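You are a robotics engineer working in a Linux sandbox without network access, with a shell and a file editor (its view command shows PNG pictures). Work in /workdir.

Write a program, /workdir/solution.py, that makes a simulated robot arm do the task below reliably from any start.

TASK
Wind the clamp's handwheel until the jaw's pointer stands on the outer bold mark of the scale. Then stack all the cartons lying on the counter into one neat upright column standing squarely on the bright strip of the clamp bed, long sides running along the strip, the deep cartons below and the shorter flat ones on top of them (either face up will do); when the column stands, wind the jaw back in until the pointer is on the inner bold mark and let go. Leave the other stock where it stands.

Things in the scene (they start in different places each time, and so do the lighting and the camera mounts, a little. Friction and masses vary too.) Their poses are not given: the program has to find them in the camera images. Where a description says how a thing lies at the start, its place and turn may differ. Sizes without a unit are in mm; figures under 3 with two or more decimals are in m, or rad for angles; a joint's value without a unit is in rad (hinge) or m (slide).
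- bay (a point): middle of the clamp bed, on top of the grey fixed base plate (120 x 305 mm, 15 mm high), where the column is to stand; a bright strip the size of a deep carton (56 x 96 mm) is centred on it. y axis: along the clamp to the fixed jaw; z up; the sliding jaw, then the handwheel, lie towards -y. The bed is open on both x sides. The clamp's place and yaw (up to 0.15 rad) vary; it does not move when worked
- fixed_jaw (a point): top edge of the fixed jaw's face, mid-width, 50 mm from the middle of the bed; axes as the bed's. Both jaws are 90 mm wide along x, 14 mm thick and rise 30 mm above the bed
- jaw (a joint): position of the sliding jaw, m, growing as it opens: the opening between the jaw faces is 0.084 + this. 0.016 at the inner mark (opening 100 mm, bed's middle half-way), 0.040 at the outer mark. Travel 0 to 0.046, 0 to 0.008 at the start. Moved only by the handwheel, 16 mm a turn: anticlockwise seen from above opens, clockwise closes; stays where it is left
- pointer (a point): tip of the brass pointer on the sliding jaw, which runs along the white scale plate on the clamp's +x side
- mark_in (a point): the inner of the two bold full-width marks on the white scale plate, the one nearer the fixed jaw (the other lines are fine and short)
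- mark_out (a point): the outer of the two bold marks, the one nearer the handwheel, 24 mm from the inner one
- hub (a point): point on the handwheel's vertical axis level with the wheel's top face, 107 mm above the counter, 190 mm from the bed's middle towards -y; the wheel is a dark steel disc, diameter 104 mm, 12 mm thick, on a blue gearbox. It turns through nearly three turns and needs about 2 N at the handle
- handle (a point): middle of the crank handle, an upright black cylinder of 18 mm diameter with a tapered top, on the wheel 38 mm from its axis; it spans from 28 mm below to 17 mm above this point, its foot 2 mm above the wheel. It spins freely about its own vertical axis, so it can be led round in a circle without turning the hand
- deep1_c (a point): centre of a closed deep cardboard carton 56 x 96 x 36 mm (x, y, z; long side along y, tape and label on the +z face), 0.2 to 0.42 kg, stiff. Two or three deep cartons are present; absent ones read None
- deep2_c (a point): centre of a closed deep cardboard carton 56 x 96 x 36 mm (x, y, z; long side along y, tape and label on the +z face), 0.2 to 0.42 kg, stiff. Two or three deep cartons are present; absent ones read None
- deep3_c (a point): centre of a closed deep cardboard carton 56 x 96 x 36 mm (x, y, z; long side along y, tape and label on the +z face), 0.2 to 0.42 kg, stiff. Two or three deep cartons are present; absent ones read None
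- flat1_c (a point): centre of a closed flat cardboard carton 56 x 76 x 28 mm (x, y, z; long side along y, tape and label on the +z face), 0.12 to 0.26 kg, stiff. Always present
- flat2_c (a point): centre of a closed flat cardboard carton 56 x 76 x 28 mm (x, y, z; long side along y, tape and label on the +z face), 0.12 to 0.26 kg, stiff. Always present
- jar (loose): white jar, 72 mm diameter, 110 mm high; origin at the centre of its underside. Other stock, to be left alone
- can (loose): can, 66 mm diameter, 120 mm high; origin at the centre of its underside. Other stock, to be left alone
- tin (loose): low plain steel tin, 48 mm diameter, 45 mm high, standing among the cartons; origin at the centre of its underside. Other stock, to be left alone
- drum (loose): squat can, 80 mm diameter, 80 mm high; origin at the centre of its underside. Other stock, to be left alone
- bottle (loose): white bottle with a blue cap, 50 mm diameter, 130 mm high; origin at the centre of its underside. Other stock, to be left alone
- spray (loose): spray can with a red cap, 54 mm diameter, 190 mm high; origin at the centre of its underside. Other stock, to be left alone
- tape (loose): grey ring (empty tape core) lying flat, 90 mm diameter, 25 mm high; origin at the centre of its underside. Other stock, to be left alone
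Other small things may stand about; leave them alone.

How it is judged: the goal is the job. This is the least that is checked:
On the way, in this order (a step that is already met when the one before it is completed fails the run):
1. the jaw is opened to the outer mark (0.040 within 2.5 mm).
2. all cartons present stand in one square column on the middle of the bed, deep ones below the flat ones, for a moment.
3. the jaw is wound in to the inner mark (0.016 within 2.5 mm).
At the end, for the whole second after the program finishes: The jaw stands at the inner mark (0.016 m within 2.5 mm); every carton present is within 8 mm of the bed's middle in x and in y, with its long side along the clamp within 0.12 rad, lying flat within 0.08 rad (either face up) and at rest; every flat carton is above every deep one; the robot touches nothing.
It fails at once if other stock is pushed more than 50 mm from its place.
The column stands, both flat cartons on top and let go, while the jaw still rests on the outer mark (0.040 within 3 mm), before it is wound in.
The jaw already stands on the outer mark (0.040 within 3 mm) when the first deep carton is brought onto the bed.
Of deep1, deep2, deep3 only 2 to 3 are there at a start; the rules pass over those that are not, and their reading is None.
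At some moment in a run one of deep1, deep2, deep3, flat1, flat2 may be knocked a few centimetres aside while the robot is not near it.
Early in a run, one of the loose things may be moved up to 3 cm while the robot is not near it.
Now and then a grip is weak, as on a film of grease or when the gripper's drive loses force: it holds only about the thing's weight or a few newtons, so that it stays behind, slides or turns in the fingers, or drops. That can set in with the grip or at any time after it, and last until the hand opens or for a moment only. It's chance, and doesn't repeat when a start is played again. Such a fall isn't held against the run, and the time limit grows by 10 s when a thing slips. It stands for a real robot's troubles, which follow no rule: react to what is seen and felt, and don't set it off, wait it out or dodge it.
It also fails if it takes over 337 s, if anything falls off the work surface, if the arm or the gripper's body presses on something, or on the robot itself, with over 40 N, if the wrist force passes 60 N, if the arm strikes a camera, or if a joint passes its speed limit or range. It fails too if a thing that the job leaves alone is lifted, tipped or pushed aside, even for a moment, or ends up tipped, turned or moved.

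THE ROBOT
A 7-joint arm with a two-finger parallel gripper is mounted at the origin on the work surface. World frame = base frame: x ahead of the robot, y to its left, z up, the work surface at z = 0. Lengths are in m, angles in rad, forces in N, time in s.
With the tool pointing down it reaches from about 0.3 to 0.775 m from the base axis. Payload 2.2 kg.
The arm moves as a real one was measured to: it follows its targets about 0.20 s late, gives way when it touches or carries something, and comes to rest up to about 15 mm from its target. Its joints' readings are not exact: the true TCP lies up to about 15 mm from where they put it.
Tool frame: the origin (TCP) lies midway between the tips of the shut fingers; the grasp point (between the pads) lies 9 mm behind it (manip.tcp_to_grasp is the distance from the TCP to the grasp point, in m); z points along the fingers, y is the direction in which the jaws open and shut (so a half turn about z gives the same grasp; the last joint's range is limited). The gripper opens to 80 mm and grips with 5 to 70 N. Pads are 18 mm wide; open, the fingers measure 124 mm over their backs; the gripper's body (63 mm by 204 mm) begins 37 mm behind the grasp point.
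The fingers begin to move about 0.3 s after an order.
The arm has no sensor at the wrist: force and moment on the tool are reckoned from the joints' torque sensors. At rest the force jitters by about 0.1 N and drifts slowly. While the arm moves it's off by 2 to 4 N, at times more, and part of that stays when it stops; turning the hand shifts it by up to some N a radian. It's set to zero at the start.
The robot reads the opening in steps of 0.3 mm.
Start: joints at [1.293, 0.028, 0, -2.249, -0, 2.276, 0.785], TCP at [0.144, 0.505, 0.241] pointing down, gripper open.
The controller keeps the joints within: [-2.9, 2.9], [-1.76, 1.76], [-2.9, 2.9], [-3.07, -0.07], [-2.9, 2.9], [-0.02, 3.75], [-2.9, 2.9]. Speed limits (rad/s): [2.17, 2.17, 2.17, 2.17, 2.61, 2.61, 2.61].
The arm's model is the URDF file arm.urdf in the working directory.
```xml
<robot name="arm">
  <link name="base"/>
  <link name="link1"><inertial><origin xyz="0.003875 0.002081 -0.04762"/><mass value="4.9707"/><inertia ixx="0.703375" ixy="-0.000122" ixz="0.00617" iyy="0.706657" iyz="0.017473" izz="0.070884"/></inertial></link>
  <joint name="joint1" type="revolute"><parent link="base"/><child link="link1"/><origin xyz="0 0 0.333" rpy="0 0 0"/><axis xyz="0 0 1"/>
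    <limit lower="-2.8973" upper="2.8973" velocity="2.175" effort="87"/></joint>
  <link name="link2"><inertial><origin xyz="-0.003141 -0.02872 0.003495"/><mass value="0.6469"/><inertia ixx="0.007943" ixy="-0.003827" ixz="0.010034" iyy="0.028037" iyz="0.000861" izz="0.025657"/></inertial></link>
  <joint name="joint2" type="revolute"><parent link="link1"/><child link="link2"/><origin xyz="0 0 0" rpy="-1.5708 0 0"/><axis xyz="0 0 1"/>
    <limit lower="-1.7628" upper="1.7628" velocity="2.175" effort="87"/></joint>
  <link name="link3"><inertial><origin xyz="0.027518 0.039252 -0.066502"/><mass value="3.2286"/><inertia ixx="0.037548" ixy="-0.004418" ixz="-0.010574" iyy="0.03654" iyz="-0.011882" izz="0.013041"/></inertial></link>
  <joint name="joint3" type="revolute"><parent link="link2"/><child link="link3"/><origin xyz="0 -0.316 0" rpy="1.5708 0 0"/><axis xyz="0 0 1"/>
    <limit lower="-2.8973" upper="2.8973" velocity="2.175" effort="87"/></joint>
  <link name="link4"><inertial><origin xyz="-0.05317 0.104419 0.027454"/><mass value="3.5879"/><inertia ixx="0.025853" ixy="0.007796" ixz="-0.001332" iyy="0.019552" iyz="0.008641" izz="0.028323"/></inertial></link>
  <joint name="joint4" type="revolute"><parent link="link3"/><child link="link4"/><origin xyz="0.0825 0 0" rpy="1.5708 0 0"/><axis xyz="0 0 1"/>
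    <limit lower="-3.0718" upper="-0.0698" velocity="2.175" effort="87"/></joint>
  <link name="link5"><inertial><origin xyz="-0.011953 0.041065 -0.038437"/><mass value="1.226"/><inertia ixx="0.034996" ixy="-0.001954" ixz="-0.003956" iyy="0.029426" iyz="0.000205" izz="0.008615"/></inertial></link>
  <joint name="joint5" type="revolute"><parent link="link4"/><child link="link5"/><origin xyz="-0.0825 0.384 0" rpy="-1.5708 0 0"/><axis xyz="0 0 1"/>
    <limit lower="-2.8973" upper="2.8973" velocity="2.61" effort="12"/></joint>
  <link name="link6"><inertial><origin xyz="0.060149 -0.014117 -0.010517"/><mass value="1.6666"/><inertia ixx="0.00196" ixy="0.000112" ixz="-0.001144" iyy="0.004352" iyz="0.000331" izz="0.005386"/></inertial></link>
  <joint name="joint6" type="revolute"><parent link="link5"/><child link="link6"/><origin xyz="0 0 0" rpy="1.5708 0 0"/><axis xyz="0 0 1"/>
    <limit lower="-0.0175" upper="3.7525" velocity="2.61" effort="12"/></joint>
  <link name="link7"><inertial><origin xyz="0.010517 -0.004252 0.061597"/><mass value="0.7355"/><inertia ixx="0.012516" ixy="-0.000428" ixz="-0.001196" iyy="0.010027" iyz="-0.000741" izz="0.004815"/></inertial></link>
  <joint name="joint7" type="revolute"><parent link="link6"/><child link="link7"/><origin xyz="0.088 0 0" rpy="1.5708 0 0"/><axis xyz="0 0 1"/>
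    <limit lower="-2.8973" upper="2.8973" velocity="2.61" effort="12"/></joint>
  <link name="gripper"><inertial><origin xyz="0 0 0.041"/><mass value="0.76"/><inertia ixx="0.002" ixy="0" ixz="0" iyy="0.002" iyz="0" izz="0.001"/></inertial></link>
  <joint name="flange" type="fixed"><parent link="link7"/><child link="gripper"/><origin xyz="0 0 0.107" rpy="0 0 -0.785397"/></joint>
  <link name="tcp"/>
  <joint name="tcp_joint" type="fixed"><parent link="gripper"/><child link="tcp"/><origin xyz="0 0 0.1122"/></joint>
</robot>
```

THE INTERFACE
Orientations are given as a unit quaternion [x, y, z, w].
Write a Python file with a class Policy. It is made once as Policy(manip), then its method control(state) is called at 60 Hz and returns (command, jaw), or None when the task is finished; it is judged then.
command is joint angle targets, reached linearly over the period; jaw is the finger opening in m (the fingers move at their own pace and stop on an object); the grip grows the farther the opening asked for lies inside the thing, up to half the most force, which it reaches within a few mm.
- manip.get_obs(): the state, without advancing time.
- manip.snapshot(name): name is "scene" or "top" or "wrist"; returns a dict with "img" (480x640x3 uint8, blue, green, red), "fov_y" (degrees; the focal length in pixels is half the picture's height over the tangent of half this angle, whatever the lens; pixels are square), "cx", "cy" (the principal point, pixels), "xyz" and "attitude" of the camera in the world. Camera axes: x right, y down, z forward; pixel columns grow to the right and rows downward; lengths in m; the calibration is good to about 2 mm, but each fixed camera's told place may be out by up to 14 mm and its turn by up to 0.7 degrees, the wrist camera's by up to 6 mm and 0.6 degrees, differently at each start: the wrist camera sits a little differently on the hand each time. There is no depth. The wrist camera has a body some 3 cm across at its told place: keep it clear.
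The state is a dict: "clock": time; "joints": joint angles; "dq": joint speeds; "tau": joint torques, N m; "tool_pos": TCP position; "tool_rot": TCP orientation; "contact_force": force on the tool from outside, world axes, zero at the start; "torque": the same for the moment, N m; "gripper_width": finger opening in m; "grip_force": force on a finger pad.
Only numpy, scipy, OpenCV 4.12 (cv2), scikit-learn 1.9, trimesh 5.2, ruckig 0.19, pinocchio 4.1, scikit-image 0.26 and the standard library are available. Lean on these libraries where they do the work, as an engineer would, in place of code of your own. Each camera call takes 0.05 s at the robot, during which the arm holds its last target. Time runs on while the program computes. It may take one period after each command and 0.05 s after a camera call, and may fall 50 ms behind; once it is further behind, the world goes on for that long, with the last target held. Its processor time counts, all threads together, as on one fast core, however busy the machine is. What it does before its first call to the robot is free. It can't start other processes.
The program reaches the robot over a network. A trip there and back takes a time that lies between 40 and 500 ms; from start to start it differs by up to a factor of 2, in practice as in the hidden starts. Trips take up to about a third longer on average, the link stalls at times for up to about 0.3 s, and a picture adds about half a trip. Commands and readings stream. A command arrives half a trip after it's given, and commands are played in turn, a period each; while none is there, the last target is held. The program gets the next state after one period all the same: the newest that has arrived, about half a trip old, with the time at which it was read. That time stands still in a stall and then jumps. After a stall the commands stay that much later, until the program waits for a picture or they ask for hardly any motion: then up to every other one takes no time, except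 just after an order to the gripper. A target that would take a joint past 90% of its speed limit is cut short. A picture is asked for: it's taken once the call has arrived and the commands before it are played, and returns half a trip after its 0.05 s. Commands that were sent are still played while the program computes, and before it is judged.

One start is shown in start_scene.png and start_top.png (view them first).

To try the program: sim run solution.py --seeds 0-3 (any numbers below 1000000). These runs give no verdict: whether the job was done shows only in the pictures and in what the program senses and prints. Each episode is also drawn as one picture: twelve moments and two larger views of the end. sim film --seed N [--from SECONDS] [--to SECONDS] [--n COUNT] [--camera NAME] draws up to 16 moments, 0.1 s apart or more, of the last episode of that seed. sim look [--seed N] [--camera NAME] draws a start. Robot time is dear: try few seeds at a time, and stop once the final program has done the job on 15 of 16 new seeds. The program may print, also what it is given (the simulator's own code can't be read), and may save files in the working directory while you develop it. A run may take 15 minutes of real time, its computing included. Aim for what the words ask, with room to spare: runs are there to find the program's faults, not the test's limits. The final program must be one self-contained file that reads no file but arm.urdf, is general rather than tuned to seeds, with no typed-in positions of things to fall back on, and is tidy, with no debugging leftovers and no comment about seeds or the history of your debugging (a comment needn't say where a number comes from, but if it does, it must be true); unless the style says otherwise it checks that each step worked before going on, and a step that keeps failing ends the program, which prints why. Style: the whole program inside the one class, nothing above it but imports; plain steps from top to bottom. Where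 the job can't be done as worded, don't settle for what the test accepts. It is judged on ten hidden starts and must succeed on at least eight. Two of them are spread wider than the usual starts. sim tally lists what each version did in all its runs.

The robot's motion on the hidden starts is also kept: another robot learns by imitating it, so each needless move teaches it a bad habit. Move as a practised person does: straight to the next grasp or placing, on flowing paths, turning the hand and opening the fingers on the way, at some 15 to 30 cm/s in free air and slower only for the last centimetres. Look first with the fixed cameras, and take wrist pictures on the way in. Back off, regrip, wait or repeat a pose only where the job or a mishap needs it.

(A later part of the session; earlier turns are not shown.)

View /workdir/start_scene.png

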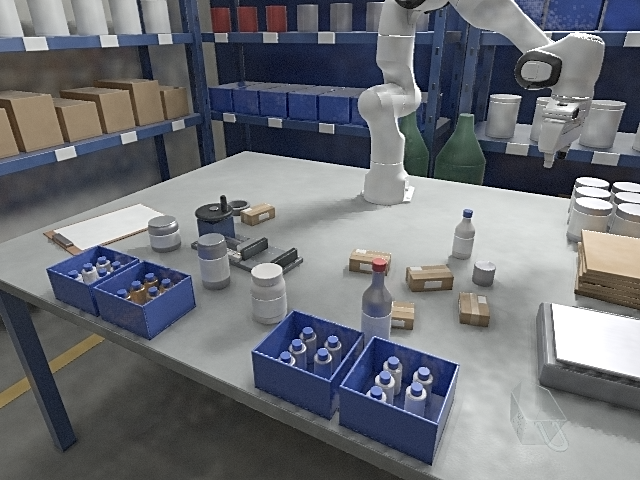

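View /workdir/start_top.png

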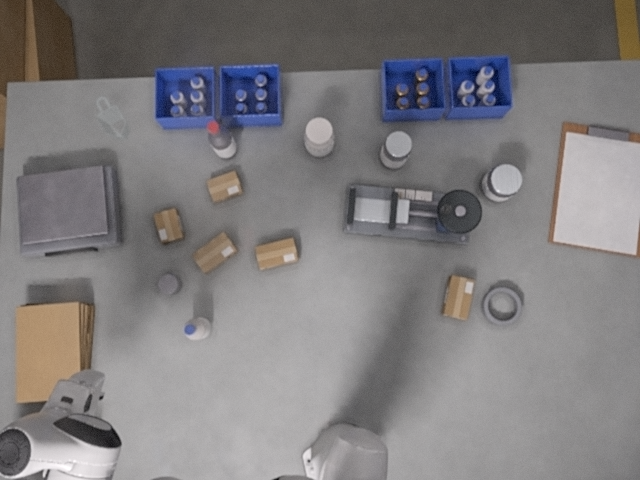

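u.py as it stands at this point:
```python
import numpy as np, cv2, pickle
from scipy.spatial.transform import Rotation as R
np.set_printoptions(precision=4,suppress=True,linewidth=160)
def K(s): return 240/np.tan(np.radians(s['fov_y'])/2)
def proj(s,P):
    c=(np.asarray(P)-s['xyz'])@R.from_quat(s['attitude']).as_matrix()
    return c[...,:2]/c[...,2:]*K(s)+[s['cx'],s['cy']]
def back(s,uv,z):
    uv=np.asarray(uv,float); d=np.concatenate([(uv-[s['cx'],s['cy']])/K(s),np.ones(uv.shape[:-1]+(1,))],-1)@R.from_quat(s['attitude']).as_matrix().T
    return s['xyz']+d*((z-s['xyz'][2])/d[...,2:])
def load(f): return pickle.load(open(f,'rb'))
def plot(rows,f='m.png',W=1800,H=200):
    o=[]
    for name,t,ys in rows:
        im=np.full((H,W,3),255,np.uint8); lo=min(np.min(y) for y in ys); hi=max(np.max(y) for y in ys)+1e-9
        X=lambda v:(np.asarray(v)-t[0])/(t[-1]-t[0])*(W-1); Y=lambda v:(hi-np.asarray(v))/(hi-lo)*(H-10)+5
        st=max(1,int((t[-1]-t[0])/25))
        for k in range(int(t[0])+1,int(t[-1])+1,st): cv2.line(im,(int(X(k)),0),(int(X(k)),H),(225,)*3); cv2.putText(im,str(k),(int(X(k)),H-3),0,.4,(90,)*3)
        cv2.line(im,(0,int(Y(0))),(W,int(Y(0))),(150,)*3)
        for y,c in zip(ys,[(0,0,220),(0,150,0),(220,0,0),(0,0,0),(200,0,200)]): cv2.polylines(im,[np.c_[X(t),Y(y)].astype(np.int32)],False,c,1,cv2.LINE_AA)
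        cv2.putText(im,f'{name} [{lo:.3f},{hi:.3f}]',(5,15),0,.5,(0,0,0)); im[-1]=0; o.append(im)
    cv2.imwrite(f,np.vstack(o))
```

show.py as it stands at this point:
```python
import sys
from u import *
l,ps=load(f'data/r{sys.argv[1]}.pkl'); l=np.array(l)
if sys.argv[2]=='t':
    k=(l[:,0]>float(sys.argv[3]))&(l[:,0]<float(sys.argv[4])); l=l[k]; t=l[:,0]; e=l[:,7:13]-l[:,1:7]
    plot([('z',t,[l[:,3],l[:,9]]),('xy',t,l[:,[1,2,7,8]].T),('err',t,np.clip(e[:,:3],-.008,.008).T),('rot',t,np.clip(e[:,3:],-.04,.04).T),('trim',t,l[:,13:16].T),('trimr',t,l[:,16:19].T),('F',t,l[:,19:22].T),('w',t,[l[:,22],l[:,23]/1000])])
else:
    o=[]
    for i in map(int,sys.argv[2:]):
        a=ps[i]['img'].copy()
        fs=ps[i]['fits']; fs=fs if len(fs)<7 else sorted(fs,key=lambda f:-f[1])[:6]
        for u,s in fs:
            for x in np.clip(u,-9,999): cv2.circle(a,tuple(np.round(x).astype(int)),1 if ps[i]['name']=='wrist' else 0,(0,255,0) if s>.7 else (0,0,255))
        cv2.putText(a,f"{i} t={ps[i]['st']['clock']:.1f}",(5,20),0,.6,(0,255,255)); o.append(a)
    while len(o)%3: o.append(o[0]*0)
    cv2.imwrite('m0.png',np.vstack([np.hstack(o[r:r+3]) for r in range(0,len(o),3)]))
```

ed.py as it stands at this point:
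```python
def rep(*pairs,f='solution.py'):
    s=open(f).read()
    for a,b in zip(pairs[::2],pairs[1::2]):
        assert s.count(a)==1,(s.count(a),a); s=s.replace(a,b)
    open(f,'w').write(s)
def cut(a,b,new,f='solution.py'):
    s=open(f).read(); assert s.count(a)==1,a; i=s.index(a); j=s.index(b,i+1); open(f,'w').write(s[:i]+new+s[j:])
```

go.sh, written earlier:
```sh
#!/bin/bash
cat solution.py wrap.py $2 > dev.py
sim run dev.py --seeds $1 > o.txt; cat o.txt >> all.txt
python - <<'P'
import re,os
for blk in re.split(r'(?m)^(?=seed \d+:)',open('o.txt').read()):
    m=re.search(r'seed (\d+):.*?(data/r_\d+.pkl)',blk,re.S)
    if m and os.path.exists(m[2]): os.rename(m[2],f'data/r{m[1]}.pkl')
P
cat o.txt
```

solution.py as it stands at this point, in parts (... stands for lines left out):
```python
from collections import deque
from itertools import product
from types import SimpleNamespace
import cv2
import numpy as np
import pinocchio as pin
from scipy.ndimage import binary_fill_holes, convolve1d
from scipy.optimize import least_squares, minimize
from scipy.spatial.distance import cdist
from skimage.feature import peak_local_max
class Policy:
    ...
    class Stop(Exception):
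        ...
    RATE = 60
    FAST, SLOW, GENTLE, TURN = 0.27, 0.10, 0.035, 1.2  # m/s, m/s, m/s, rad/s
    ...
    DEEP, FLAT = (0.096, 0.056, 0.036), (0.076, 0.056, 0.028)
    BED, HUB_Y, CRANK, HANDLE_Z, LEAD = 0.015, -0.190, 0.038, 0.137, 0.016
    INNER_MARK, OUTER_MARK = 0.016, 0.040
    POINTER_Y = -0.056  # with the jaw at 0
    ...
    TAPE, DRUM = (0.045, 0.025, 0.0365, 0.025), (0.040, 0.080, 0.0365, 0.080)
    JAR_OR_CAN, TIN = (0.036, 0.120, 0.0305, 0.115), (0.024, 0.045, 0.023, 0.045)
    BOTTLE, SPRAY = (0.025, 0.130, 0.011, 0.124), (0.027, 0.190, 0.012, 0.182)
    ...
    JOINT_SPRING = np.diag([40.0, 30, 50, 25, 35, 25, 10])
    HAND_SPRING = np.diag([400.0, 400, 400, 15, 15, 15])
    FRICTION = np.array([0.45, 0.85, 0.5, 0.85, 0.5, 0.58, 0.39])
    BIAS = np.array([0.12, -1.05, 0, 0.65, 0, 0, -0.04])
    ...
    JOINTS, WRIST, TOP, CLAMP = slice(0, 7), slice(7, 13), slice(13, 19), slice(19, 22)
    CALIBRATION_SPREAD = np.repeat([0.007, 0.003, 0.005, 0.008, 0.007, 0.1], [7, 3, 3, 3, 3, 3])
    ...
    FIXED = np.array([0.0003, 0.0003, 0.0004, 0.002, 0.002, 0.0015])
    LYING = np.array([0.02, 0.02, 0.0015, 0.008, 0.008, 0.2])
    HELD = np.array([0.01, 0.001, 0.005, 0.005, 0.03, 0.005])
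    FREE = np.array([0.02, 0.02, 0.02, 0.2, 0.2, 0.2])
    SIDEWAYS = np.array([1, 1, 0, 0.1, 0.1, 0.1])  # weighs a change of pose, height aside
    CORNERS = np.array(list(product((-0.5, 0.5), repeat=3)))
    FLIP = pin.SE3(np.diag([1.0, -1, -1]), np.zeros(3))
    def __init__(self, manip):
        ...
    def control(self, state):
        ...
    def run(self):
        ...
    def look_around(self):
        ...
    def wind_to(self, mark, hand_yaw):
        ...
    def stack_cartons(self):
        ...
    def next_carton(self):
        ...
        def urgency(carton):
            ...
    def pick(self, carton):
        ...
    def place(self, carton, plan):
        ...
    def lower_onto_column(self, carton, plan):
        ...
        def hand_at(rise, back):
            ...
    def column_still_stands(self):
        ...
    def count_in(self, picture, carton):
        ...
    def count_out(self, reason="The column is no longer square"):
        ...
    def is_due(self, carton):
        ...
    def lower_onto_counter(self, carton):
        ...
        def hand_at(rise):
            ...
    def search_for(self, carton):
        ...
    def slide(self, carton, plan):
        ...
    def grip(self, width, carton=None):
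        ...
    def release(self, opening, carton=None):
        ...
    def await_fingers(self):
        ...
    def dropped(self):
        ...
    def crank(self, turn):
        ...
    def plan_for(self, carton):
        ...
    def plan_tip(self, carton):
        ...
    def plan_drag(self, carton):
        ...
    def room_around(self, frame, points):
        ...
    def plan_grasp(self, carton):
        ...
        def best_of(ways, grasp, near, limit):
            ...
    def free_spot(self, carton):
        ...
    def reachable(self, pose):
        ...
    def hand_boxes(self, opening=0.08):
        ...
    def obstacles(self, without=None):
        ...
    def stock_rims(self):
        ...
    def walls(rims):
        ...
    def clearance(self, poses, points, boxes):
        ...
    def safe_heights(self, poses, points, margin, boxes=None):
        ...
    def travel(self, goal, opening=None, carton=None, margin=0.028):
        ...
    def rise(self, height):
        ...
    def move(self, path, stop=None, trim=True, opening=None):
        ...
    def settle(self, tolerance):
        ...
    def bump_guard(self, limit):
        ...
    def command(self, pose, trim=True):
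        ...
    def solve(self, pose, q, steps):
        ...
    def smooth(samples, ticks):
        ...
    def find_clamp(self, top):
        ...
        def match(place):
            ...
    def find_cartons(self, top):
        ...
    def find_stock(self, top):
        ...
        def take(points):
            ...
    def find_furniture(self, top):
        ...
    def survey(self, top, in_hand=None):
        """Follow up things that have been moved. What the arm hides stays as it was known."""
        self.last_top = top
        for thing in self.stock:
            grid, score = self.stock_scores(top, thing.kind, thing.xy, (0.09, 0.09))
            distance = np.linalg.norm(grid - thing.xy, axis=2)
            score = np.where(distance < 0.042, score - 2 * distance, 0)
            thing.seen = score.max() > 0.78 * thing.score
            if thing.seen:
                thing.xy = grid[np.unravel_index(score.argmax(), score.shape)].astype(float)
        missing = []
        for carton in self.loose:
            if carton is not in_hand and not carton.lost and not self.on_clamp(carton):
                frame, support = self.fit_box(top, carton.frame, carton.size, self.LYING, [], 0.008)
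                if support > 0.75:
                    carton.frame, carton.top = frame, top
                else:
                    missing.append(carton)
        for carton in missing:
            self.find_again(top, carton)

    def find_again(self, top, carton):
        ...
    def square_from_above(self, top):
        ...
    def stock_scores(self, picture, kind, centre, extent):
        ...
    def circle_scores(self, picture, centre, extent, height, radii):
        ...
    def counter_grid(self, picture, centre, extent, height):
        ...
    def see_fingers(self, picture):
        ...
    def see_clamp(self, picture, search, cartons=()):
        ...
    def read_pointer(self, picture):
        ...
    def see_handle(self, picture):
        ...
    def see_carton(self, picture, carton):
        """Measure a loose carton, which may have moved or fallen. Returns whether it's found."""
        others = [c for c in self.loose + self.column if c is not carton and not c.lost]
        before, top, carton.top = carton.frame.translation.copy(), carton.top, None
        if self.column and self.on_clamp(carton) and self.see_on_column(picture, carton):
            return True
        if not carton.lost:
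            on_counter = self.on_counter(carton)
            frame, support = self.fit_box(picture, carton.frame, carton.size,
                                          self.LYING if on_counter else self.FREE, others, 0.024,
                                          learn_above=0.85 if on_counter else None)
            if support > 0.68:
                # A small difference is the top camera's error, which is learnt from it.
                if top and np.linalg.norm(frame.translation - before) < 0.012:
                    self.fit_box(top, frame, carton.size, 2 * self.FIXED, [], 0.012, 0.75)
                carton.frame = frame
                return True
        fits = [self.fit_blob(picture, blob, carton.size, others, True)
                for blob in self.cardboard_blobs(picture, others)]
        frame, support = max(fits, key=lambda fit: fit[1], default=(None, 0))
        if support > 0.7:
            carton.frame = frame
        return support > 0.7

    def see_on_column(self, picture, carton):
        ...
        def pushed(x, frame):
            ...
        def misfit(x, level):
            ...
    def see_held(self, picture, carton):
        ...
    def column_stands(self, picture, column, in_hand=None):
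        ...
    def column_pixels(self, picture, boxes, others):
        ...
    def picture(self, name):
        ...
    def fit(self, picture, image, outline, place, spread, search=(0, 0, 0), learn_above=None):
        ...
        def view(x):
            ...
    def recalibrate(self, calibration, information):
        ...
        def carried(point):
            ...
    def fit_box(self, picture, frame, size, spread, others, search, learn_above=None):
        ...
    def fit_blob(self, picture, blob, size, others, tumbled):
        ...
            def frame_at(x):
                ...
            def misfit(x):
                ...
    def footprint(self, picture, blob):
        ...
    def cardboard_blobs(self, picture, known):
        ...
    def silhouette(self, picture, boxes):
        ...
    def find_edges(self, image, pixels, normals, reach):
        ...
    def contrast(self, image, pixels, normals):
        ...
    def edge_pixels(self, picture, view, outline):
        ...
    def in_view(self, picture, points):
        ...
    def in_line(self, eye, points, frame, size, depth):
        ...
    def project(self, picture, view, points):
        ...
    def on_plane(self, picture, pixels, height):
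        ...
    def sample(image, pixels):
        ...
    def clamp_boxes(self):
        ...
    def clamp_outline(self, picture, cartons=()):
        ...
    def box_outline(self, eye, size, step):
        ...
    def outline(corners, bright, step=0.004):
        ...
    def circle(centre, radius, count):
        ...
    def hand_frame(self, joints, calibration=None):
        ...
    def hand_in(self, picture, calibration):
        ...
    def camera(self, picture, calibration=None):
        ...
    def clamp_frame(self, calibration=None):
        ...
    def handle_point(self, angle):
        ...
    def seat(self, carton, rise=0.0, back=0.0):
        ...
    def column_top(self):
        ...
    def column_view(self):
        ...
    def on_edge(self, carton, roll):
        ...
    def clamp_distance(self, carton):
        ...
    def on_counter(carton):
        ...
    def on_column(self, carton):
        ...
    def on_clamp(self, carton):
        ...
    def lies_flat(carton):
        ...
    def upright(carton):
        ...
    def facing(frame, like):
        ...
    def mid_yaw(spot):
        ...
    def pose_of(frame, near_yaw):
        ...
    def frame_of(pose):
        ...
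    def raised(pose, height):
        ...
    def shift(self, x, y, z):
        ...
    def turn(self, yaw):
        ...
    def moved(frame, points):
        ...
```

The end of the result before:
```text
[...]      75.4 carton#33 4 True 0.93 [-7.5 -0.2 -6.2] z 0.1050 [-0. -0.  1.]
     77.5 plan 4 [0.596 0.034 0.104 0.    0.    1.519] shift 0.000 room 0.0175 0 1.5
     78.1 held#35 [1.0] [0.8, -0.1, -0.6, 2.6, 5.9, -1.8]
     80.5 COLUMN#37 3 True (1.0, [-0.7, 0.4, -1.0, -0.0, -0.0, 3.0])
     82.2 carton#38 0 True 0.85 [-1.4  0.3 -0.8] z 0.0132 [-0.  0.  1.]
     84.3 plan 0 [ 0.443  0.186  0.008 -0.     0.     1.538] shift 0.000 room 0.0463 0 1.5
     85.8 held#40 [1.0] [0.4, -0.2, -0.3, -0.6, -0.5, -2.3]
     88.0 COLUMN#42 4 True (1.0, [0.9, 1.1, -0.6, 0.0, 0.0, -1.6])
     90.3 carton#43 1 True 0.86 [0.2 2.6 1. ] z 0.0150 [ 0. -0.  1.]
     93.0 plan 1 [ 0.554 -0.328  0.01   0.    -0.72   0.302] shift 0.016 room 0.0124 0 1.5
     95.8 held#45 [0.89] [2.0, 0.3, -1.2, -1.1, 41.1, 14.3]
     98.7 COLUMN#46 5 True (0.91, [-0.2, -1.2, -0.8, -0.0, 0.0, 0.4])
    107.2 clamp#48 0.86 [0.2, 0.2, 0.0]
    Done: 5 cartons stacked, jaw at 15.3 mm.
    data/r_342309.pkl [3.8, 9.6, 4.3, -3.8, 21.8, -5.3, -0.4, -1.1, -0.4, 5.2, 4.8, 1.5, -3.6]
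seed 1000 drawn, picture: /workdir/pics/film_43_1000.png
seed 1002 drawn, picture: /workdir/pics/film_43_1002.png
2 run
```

```bash
cd /workdir && export OMP_NUM_THREADS=1; cat hook1.py; python - <<'E'
from u import *
import re
for s in (1000,1002,210,203,282):
    ps=load(f'data/r{s}.pkl')[1]
    print(s,[d['fits'][0][1] for d in ps[4:] if d['name']=='wrist' and len(d['fits'])==2 and d['st']['gripper_width']>.07], int(ps[0]['xyz'][0]*1e3))
E
python show.py 1002 25 28 30 32 22 26
```

View /workdir/m0.png

```text


Logged = Policy
class Policy(Logged):
    """dev only: sets one carton down off its seat and pretends it is in the column"""
    CASES={353:(2,0,.036,0),325:(1,.03,.012,.3),344:(3,0,.034,0),362:(2,-.045,.01,.2),329:(3,0,-.036,0),351:(3,.055,0,0),332:(0,-.012,.02,.1),361:(9,0,0,0)}
    sab=False; done=False
    def case(s): return s.CASES.get(int(s.pics[0]['xyz'][0]*1e3),(9,0,0,0))
    def seat(s,c,rise=0.,back=0.):
        f=super().seat(c,rise,back); k=s.case()
        return f*s.frame_of([k[1],k[2],0,0,0,k[3]]) if s.sab else f
    def lower_onto_column(s,c,pl):
        s.sab=not s.done and len(s.column)==s.case()[0]; s.fake=s.sab
        r=yield from super().lower_onto_column(c,pl); s.done|=s.sab; s.sab=False; return r
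    def column_stands(s,pic,col,h=None):
        if h is None and s.fake: s.fake=False; s.say('SABOTAGE',s.case()); return True
        return super().column_stands(pic,col,h)
1000 [0.86, 0.98, 1.0, 0.96, 0.89] 343
1002 [0.93, 1.0, 1.0, 0.96, 0.91, 0.14, 0.93, 0.97] 342
210 [0.99, 0.96, 0.87, 0.95, 0.95, 1.0] 365
203 [0.95, 0.93, 0.94, 0.99] 367
282 [1.0, 0.99, 0.99] 331
```

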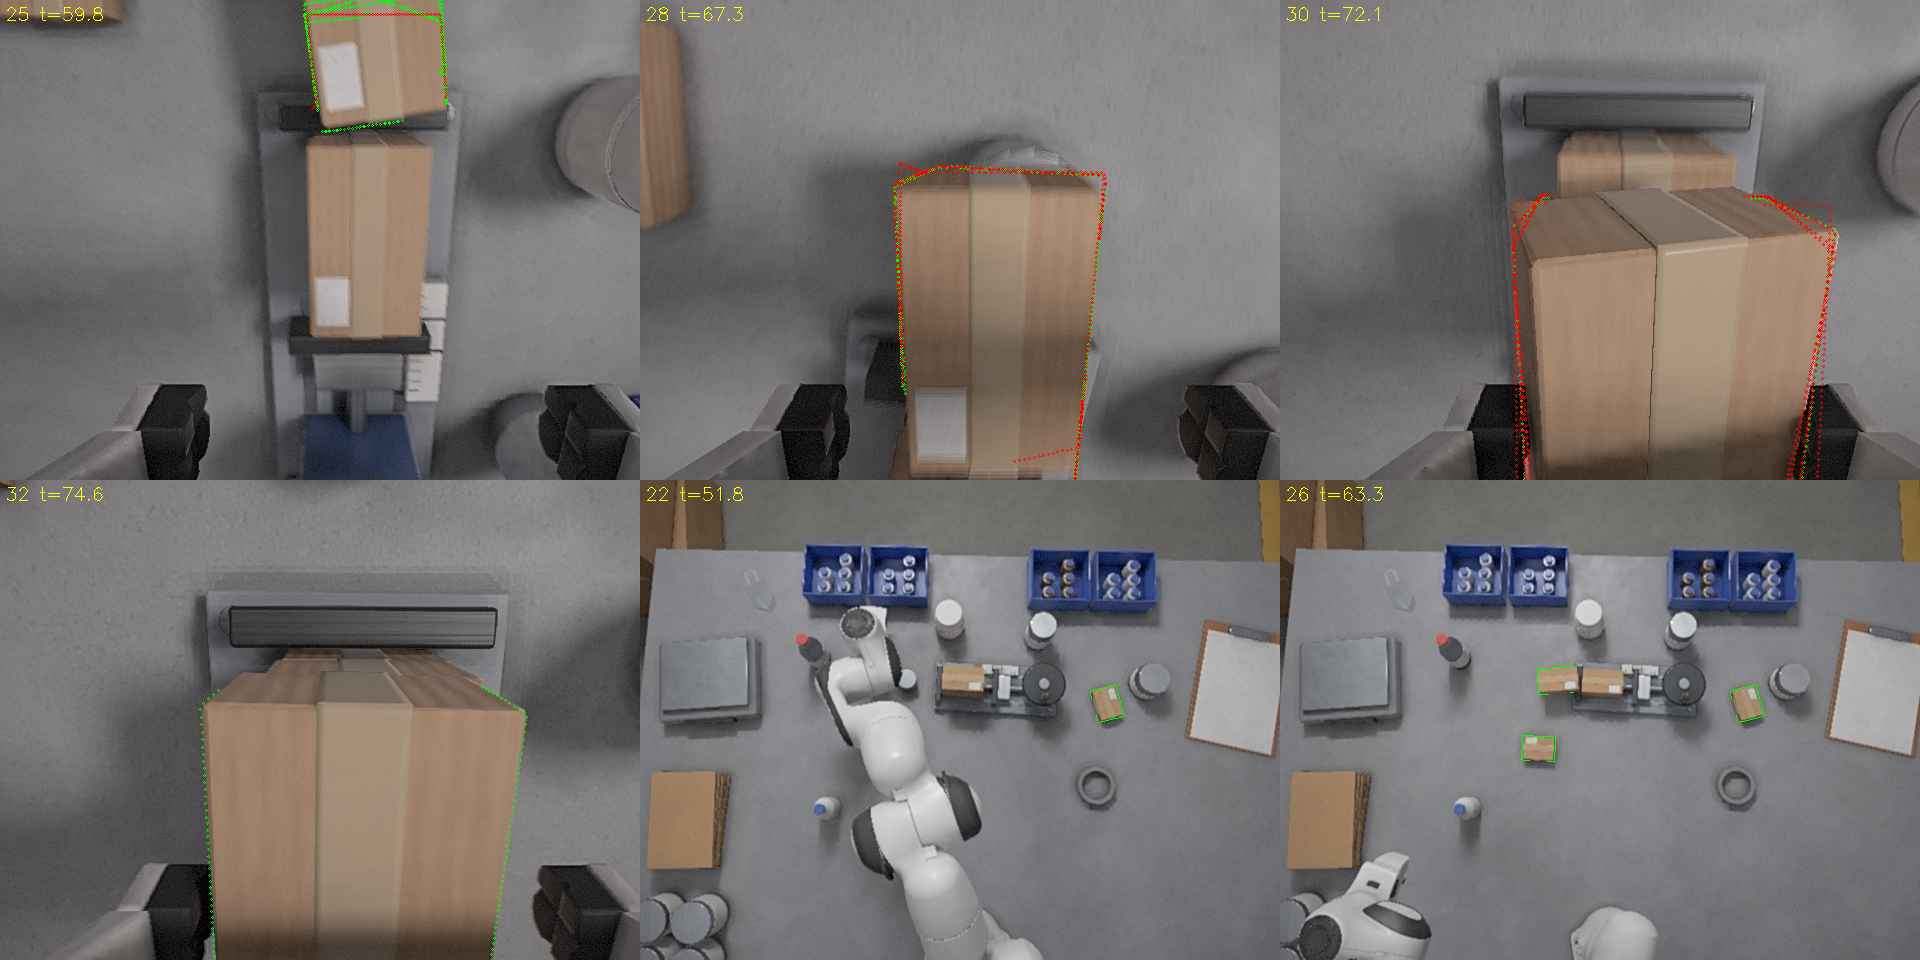

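```bash
cd /workdir && export OMP_NUM_THREADS=1; python - <<'E'
from ed import *
rep("if support > 0.68:","if support > 0.75:")
E
cat > hook3.py <<'E'


Logged = Policy
class Policy(Logged):
    """dev only: builds the first three levels shifted towards the wheel, unnoticed"""
    OFF=[(-.005,.002,.05),(-.010,0,0),(-.011,0,0)]; n=0; sab=False
    def seat(s,c,rise=0.,back=0.):
        f=super().seat(c,rise,back)
        if not s.sab: return f
        k=s.OFF[len(s.column)]; return f*s.frame_of([k[0],k[1],0,0,0,k[2]])
    def lower_onto_column(s,c,pl):
        s.sab=s.n<3; r=yield from super().lower_onto_column(c,pl); s.sab=False; return r
    def place(s,c,pl):
        yield from super().place(c,pl); s.n=max(s.n,len(s.column))
    def column_stands(s,pic,col,h=None):
        return s.n<3 or super().column_stands(pic,col,h)
E
./go.sh 1000 hook3.py | grep -vE "pointer True|clamp#.* (0.9|1.0)|handle"
```

```text
seed 1000: ran (114.44 s, 0.9 s of it while the program computed)
  peaks (forces smoothed over 0.04 s; joint_speed as a share of its limit): {'wrist_N': 10.58, 'joint_speed': 0.66}
  printed:
     15.1 carton#5 3 True 0.87 [-0.2 -4.3 -0.2] z 0.0178 [0. 0. 1.]
     17.1 plan 3 [ 0.478  0.265  0.017  0.     0.    -0.187] shift 0.000 room 0.0273 0 1.5
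     19.0 held#7 [0.85] [1.6, 0.0, -0.8, -0.0, -13.5, 1.2]
     24.3 carton#10 4 True 0.68 [ 4.8 -6.1  0.1] z 0.0181 [ 0. -0.  1.]
     27.0 plan 4 [ 0.486  0.414  0.011 -0.    -0.     1.037] shift 0.008 room 0.0152 0 1.5
     29.8 held#12 [0.99] [-0.5, -0.0, -4.1, 1.8, 55.6, -0.3]
     34.7 carton#15 2 True 0.74 [ 2.6 -6.   1.7] z 0.0197 [-0.  0.  1.]
     37.7 plan 2 [0.622 0.222 0.019 0.    0.72  2.408] shift 0.010 room 0.0125 0 1.5
     41.1 held#17 [0.97] [-1.1, 0.2, 0.1, 5.5, 1.7, 2.7]
     45.9 carton#20 0 True 0.68 [ 0.4 -2.7 -0.8] z 0.0132 [-0. -0.  1.]
     47.9 COLUMN#21 3 False 
    The column is no longer square; going back to the top carton.
     50.0 carton#23 2 True 0.92 [-1.5 -8.5  0.3] z 0.1053 [-0.  0.  1.]
     52.1 plan 2 [ 0.489 -0.09   0.098  0.     0.     1.477] shift 0.000 room 0.0160 0.0 False
    The knock may have moved the carton below as well; going back to the top carton.
     56.8 carton#26 4 True 0.94 [-3.  -8.6  1.4] z 0.0704 [-0. -0.  1.]
     58.8 plan 4 [ 0.487 -0.09   0.063 -0.     0.     1.468] shift 0.000 room 0.0159 0.0 False
    The knock may have moved the carton below as well; going back to the top carton.
     64.2 carton#29 3 True 0.93 [ 13.5 -22.2  -1. ] z 0.0320 [-0. -0.  1.]
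     66.8 plan 3 [ 0.506 -0.096  0.031 -0.     0.     1.271] shift 0.008 room 0.0160 0 1.5
     67.6 held#31 [0.87] [-0.3, -0.2, -0.3, -0.2, -9.1, 0.0]
     70.2 COLUMN#33 1 True (1.0, [-0.7, -0.4, -0.6, -0.0, -0.0, 1.7])
     71.8 carton#34 2 True 0.66 [ 3.1 -2.1 -0.6] z 0.0174 [0. 0. 1.]
     73.8 plan 2 [ 0.367  0.104  0.01   0.    -0.     1.479] shift 0.000 room 0.0462 0 1.5
     75.1 held#36 [1.0] [0.2, -0.0, -0.2, 0.3, -6.0, -0.6]
     78.1 COLUMN#38 2 True (1.0, [0.4, 0.9, -0.3, 0.0, -0.0, 2.6])
     80.0 carton#39 4 True 0.9 [ 1.7 -3.5 -0.2] z 0.0178 [-0.  0.  1.]
     82.1 plan 4 [ 0.463  0.237  0.011 -0.     0.     1.468] shift 0.000 room 0.0446 0 1.5
     83.8 held#41 [1.0] [-0.5, -0.1, -0.1, 0.7, 4.1, 2.0]
     86.0 COLUMN#43 3 True (1.0, [0.2, 2.0, -0.4, 0.0, 0.0, -1.1])
     87.6 carton#44 0 True 0.88 [ 0.3 -2.1  0.2] z 0.0142 [-0. -0.  1.]
     89.6 plan 0 [ 0.548  0.116  0.009 -0.     0.     1.073] shift 0.000 room 0.0500 0 1.5
     91.1 held#46 [1.0] [-0.3, -0.1, -0.7, 1.0, 0.0, 1.4]
     94.5 COLUMN#48 4 True (1.0, [0.3, 2.1, -1.0, 0.0, 0.0, 2.6])
     96.6 carton#49 1 True 0.98 [-2.   2.4  2. ] z 0.0160 [-0.  0.  1.]
     99.2 plan 1 [ 0.512 -0.421  0.011  0.    -0.18   1.26 ] shift 0.000 room 0.0176 0 1.5
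    101.2 held#51 [1.0] [0.6, -0.0, -2.6, 0.6, -9.0, 2.6]
    103.6 COLUMN#52 5 True (1.0, [-0.4, 0.3, -0.7, 0.0, -0.0, 8.3])
    111.3 clamp#54 0.82 [0.0, -0.0, 0.0]
    Done: 5 cartons stacked, jaw at 16.2 mm.
    data/r_343656.pkl [-7.2, 8.1, -0.2, -6.0, 13.9, -7.4, 1.1, -0.4, -1.0, 2.2, -6.7, -2.0, 2.2]
seed 1000 drawn, picture: /workdir/pics/film_44_1000.png
1 run
```

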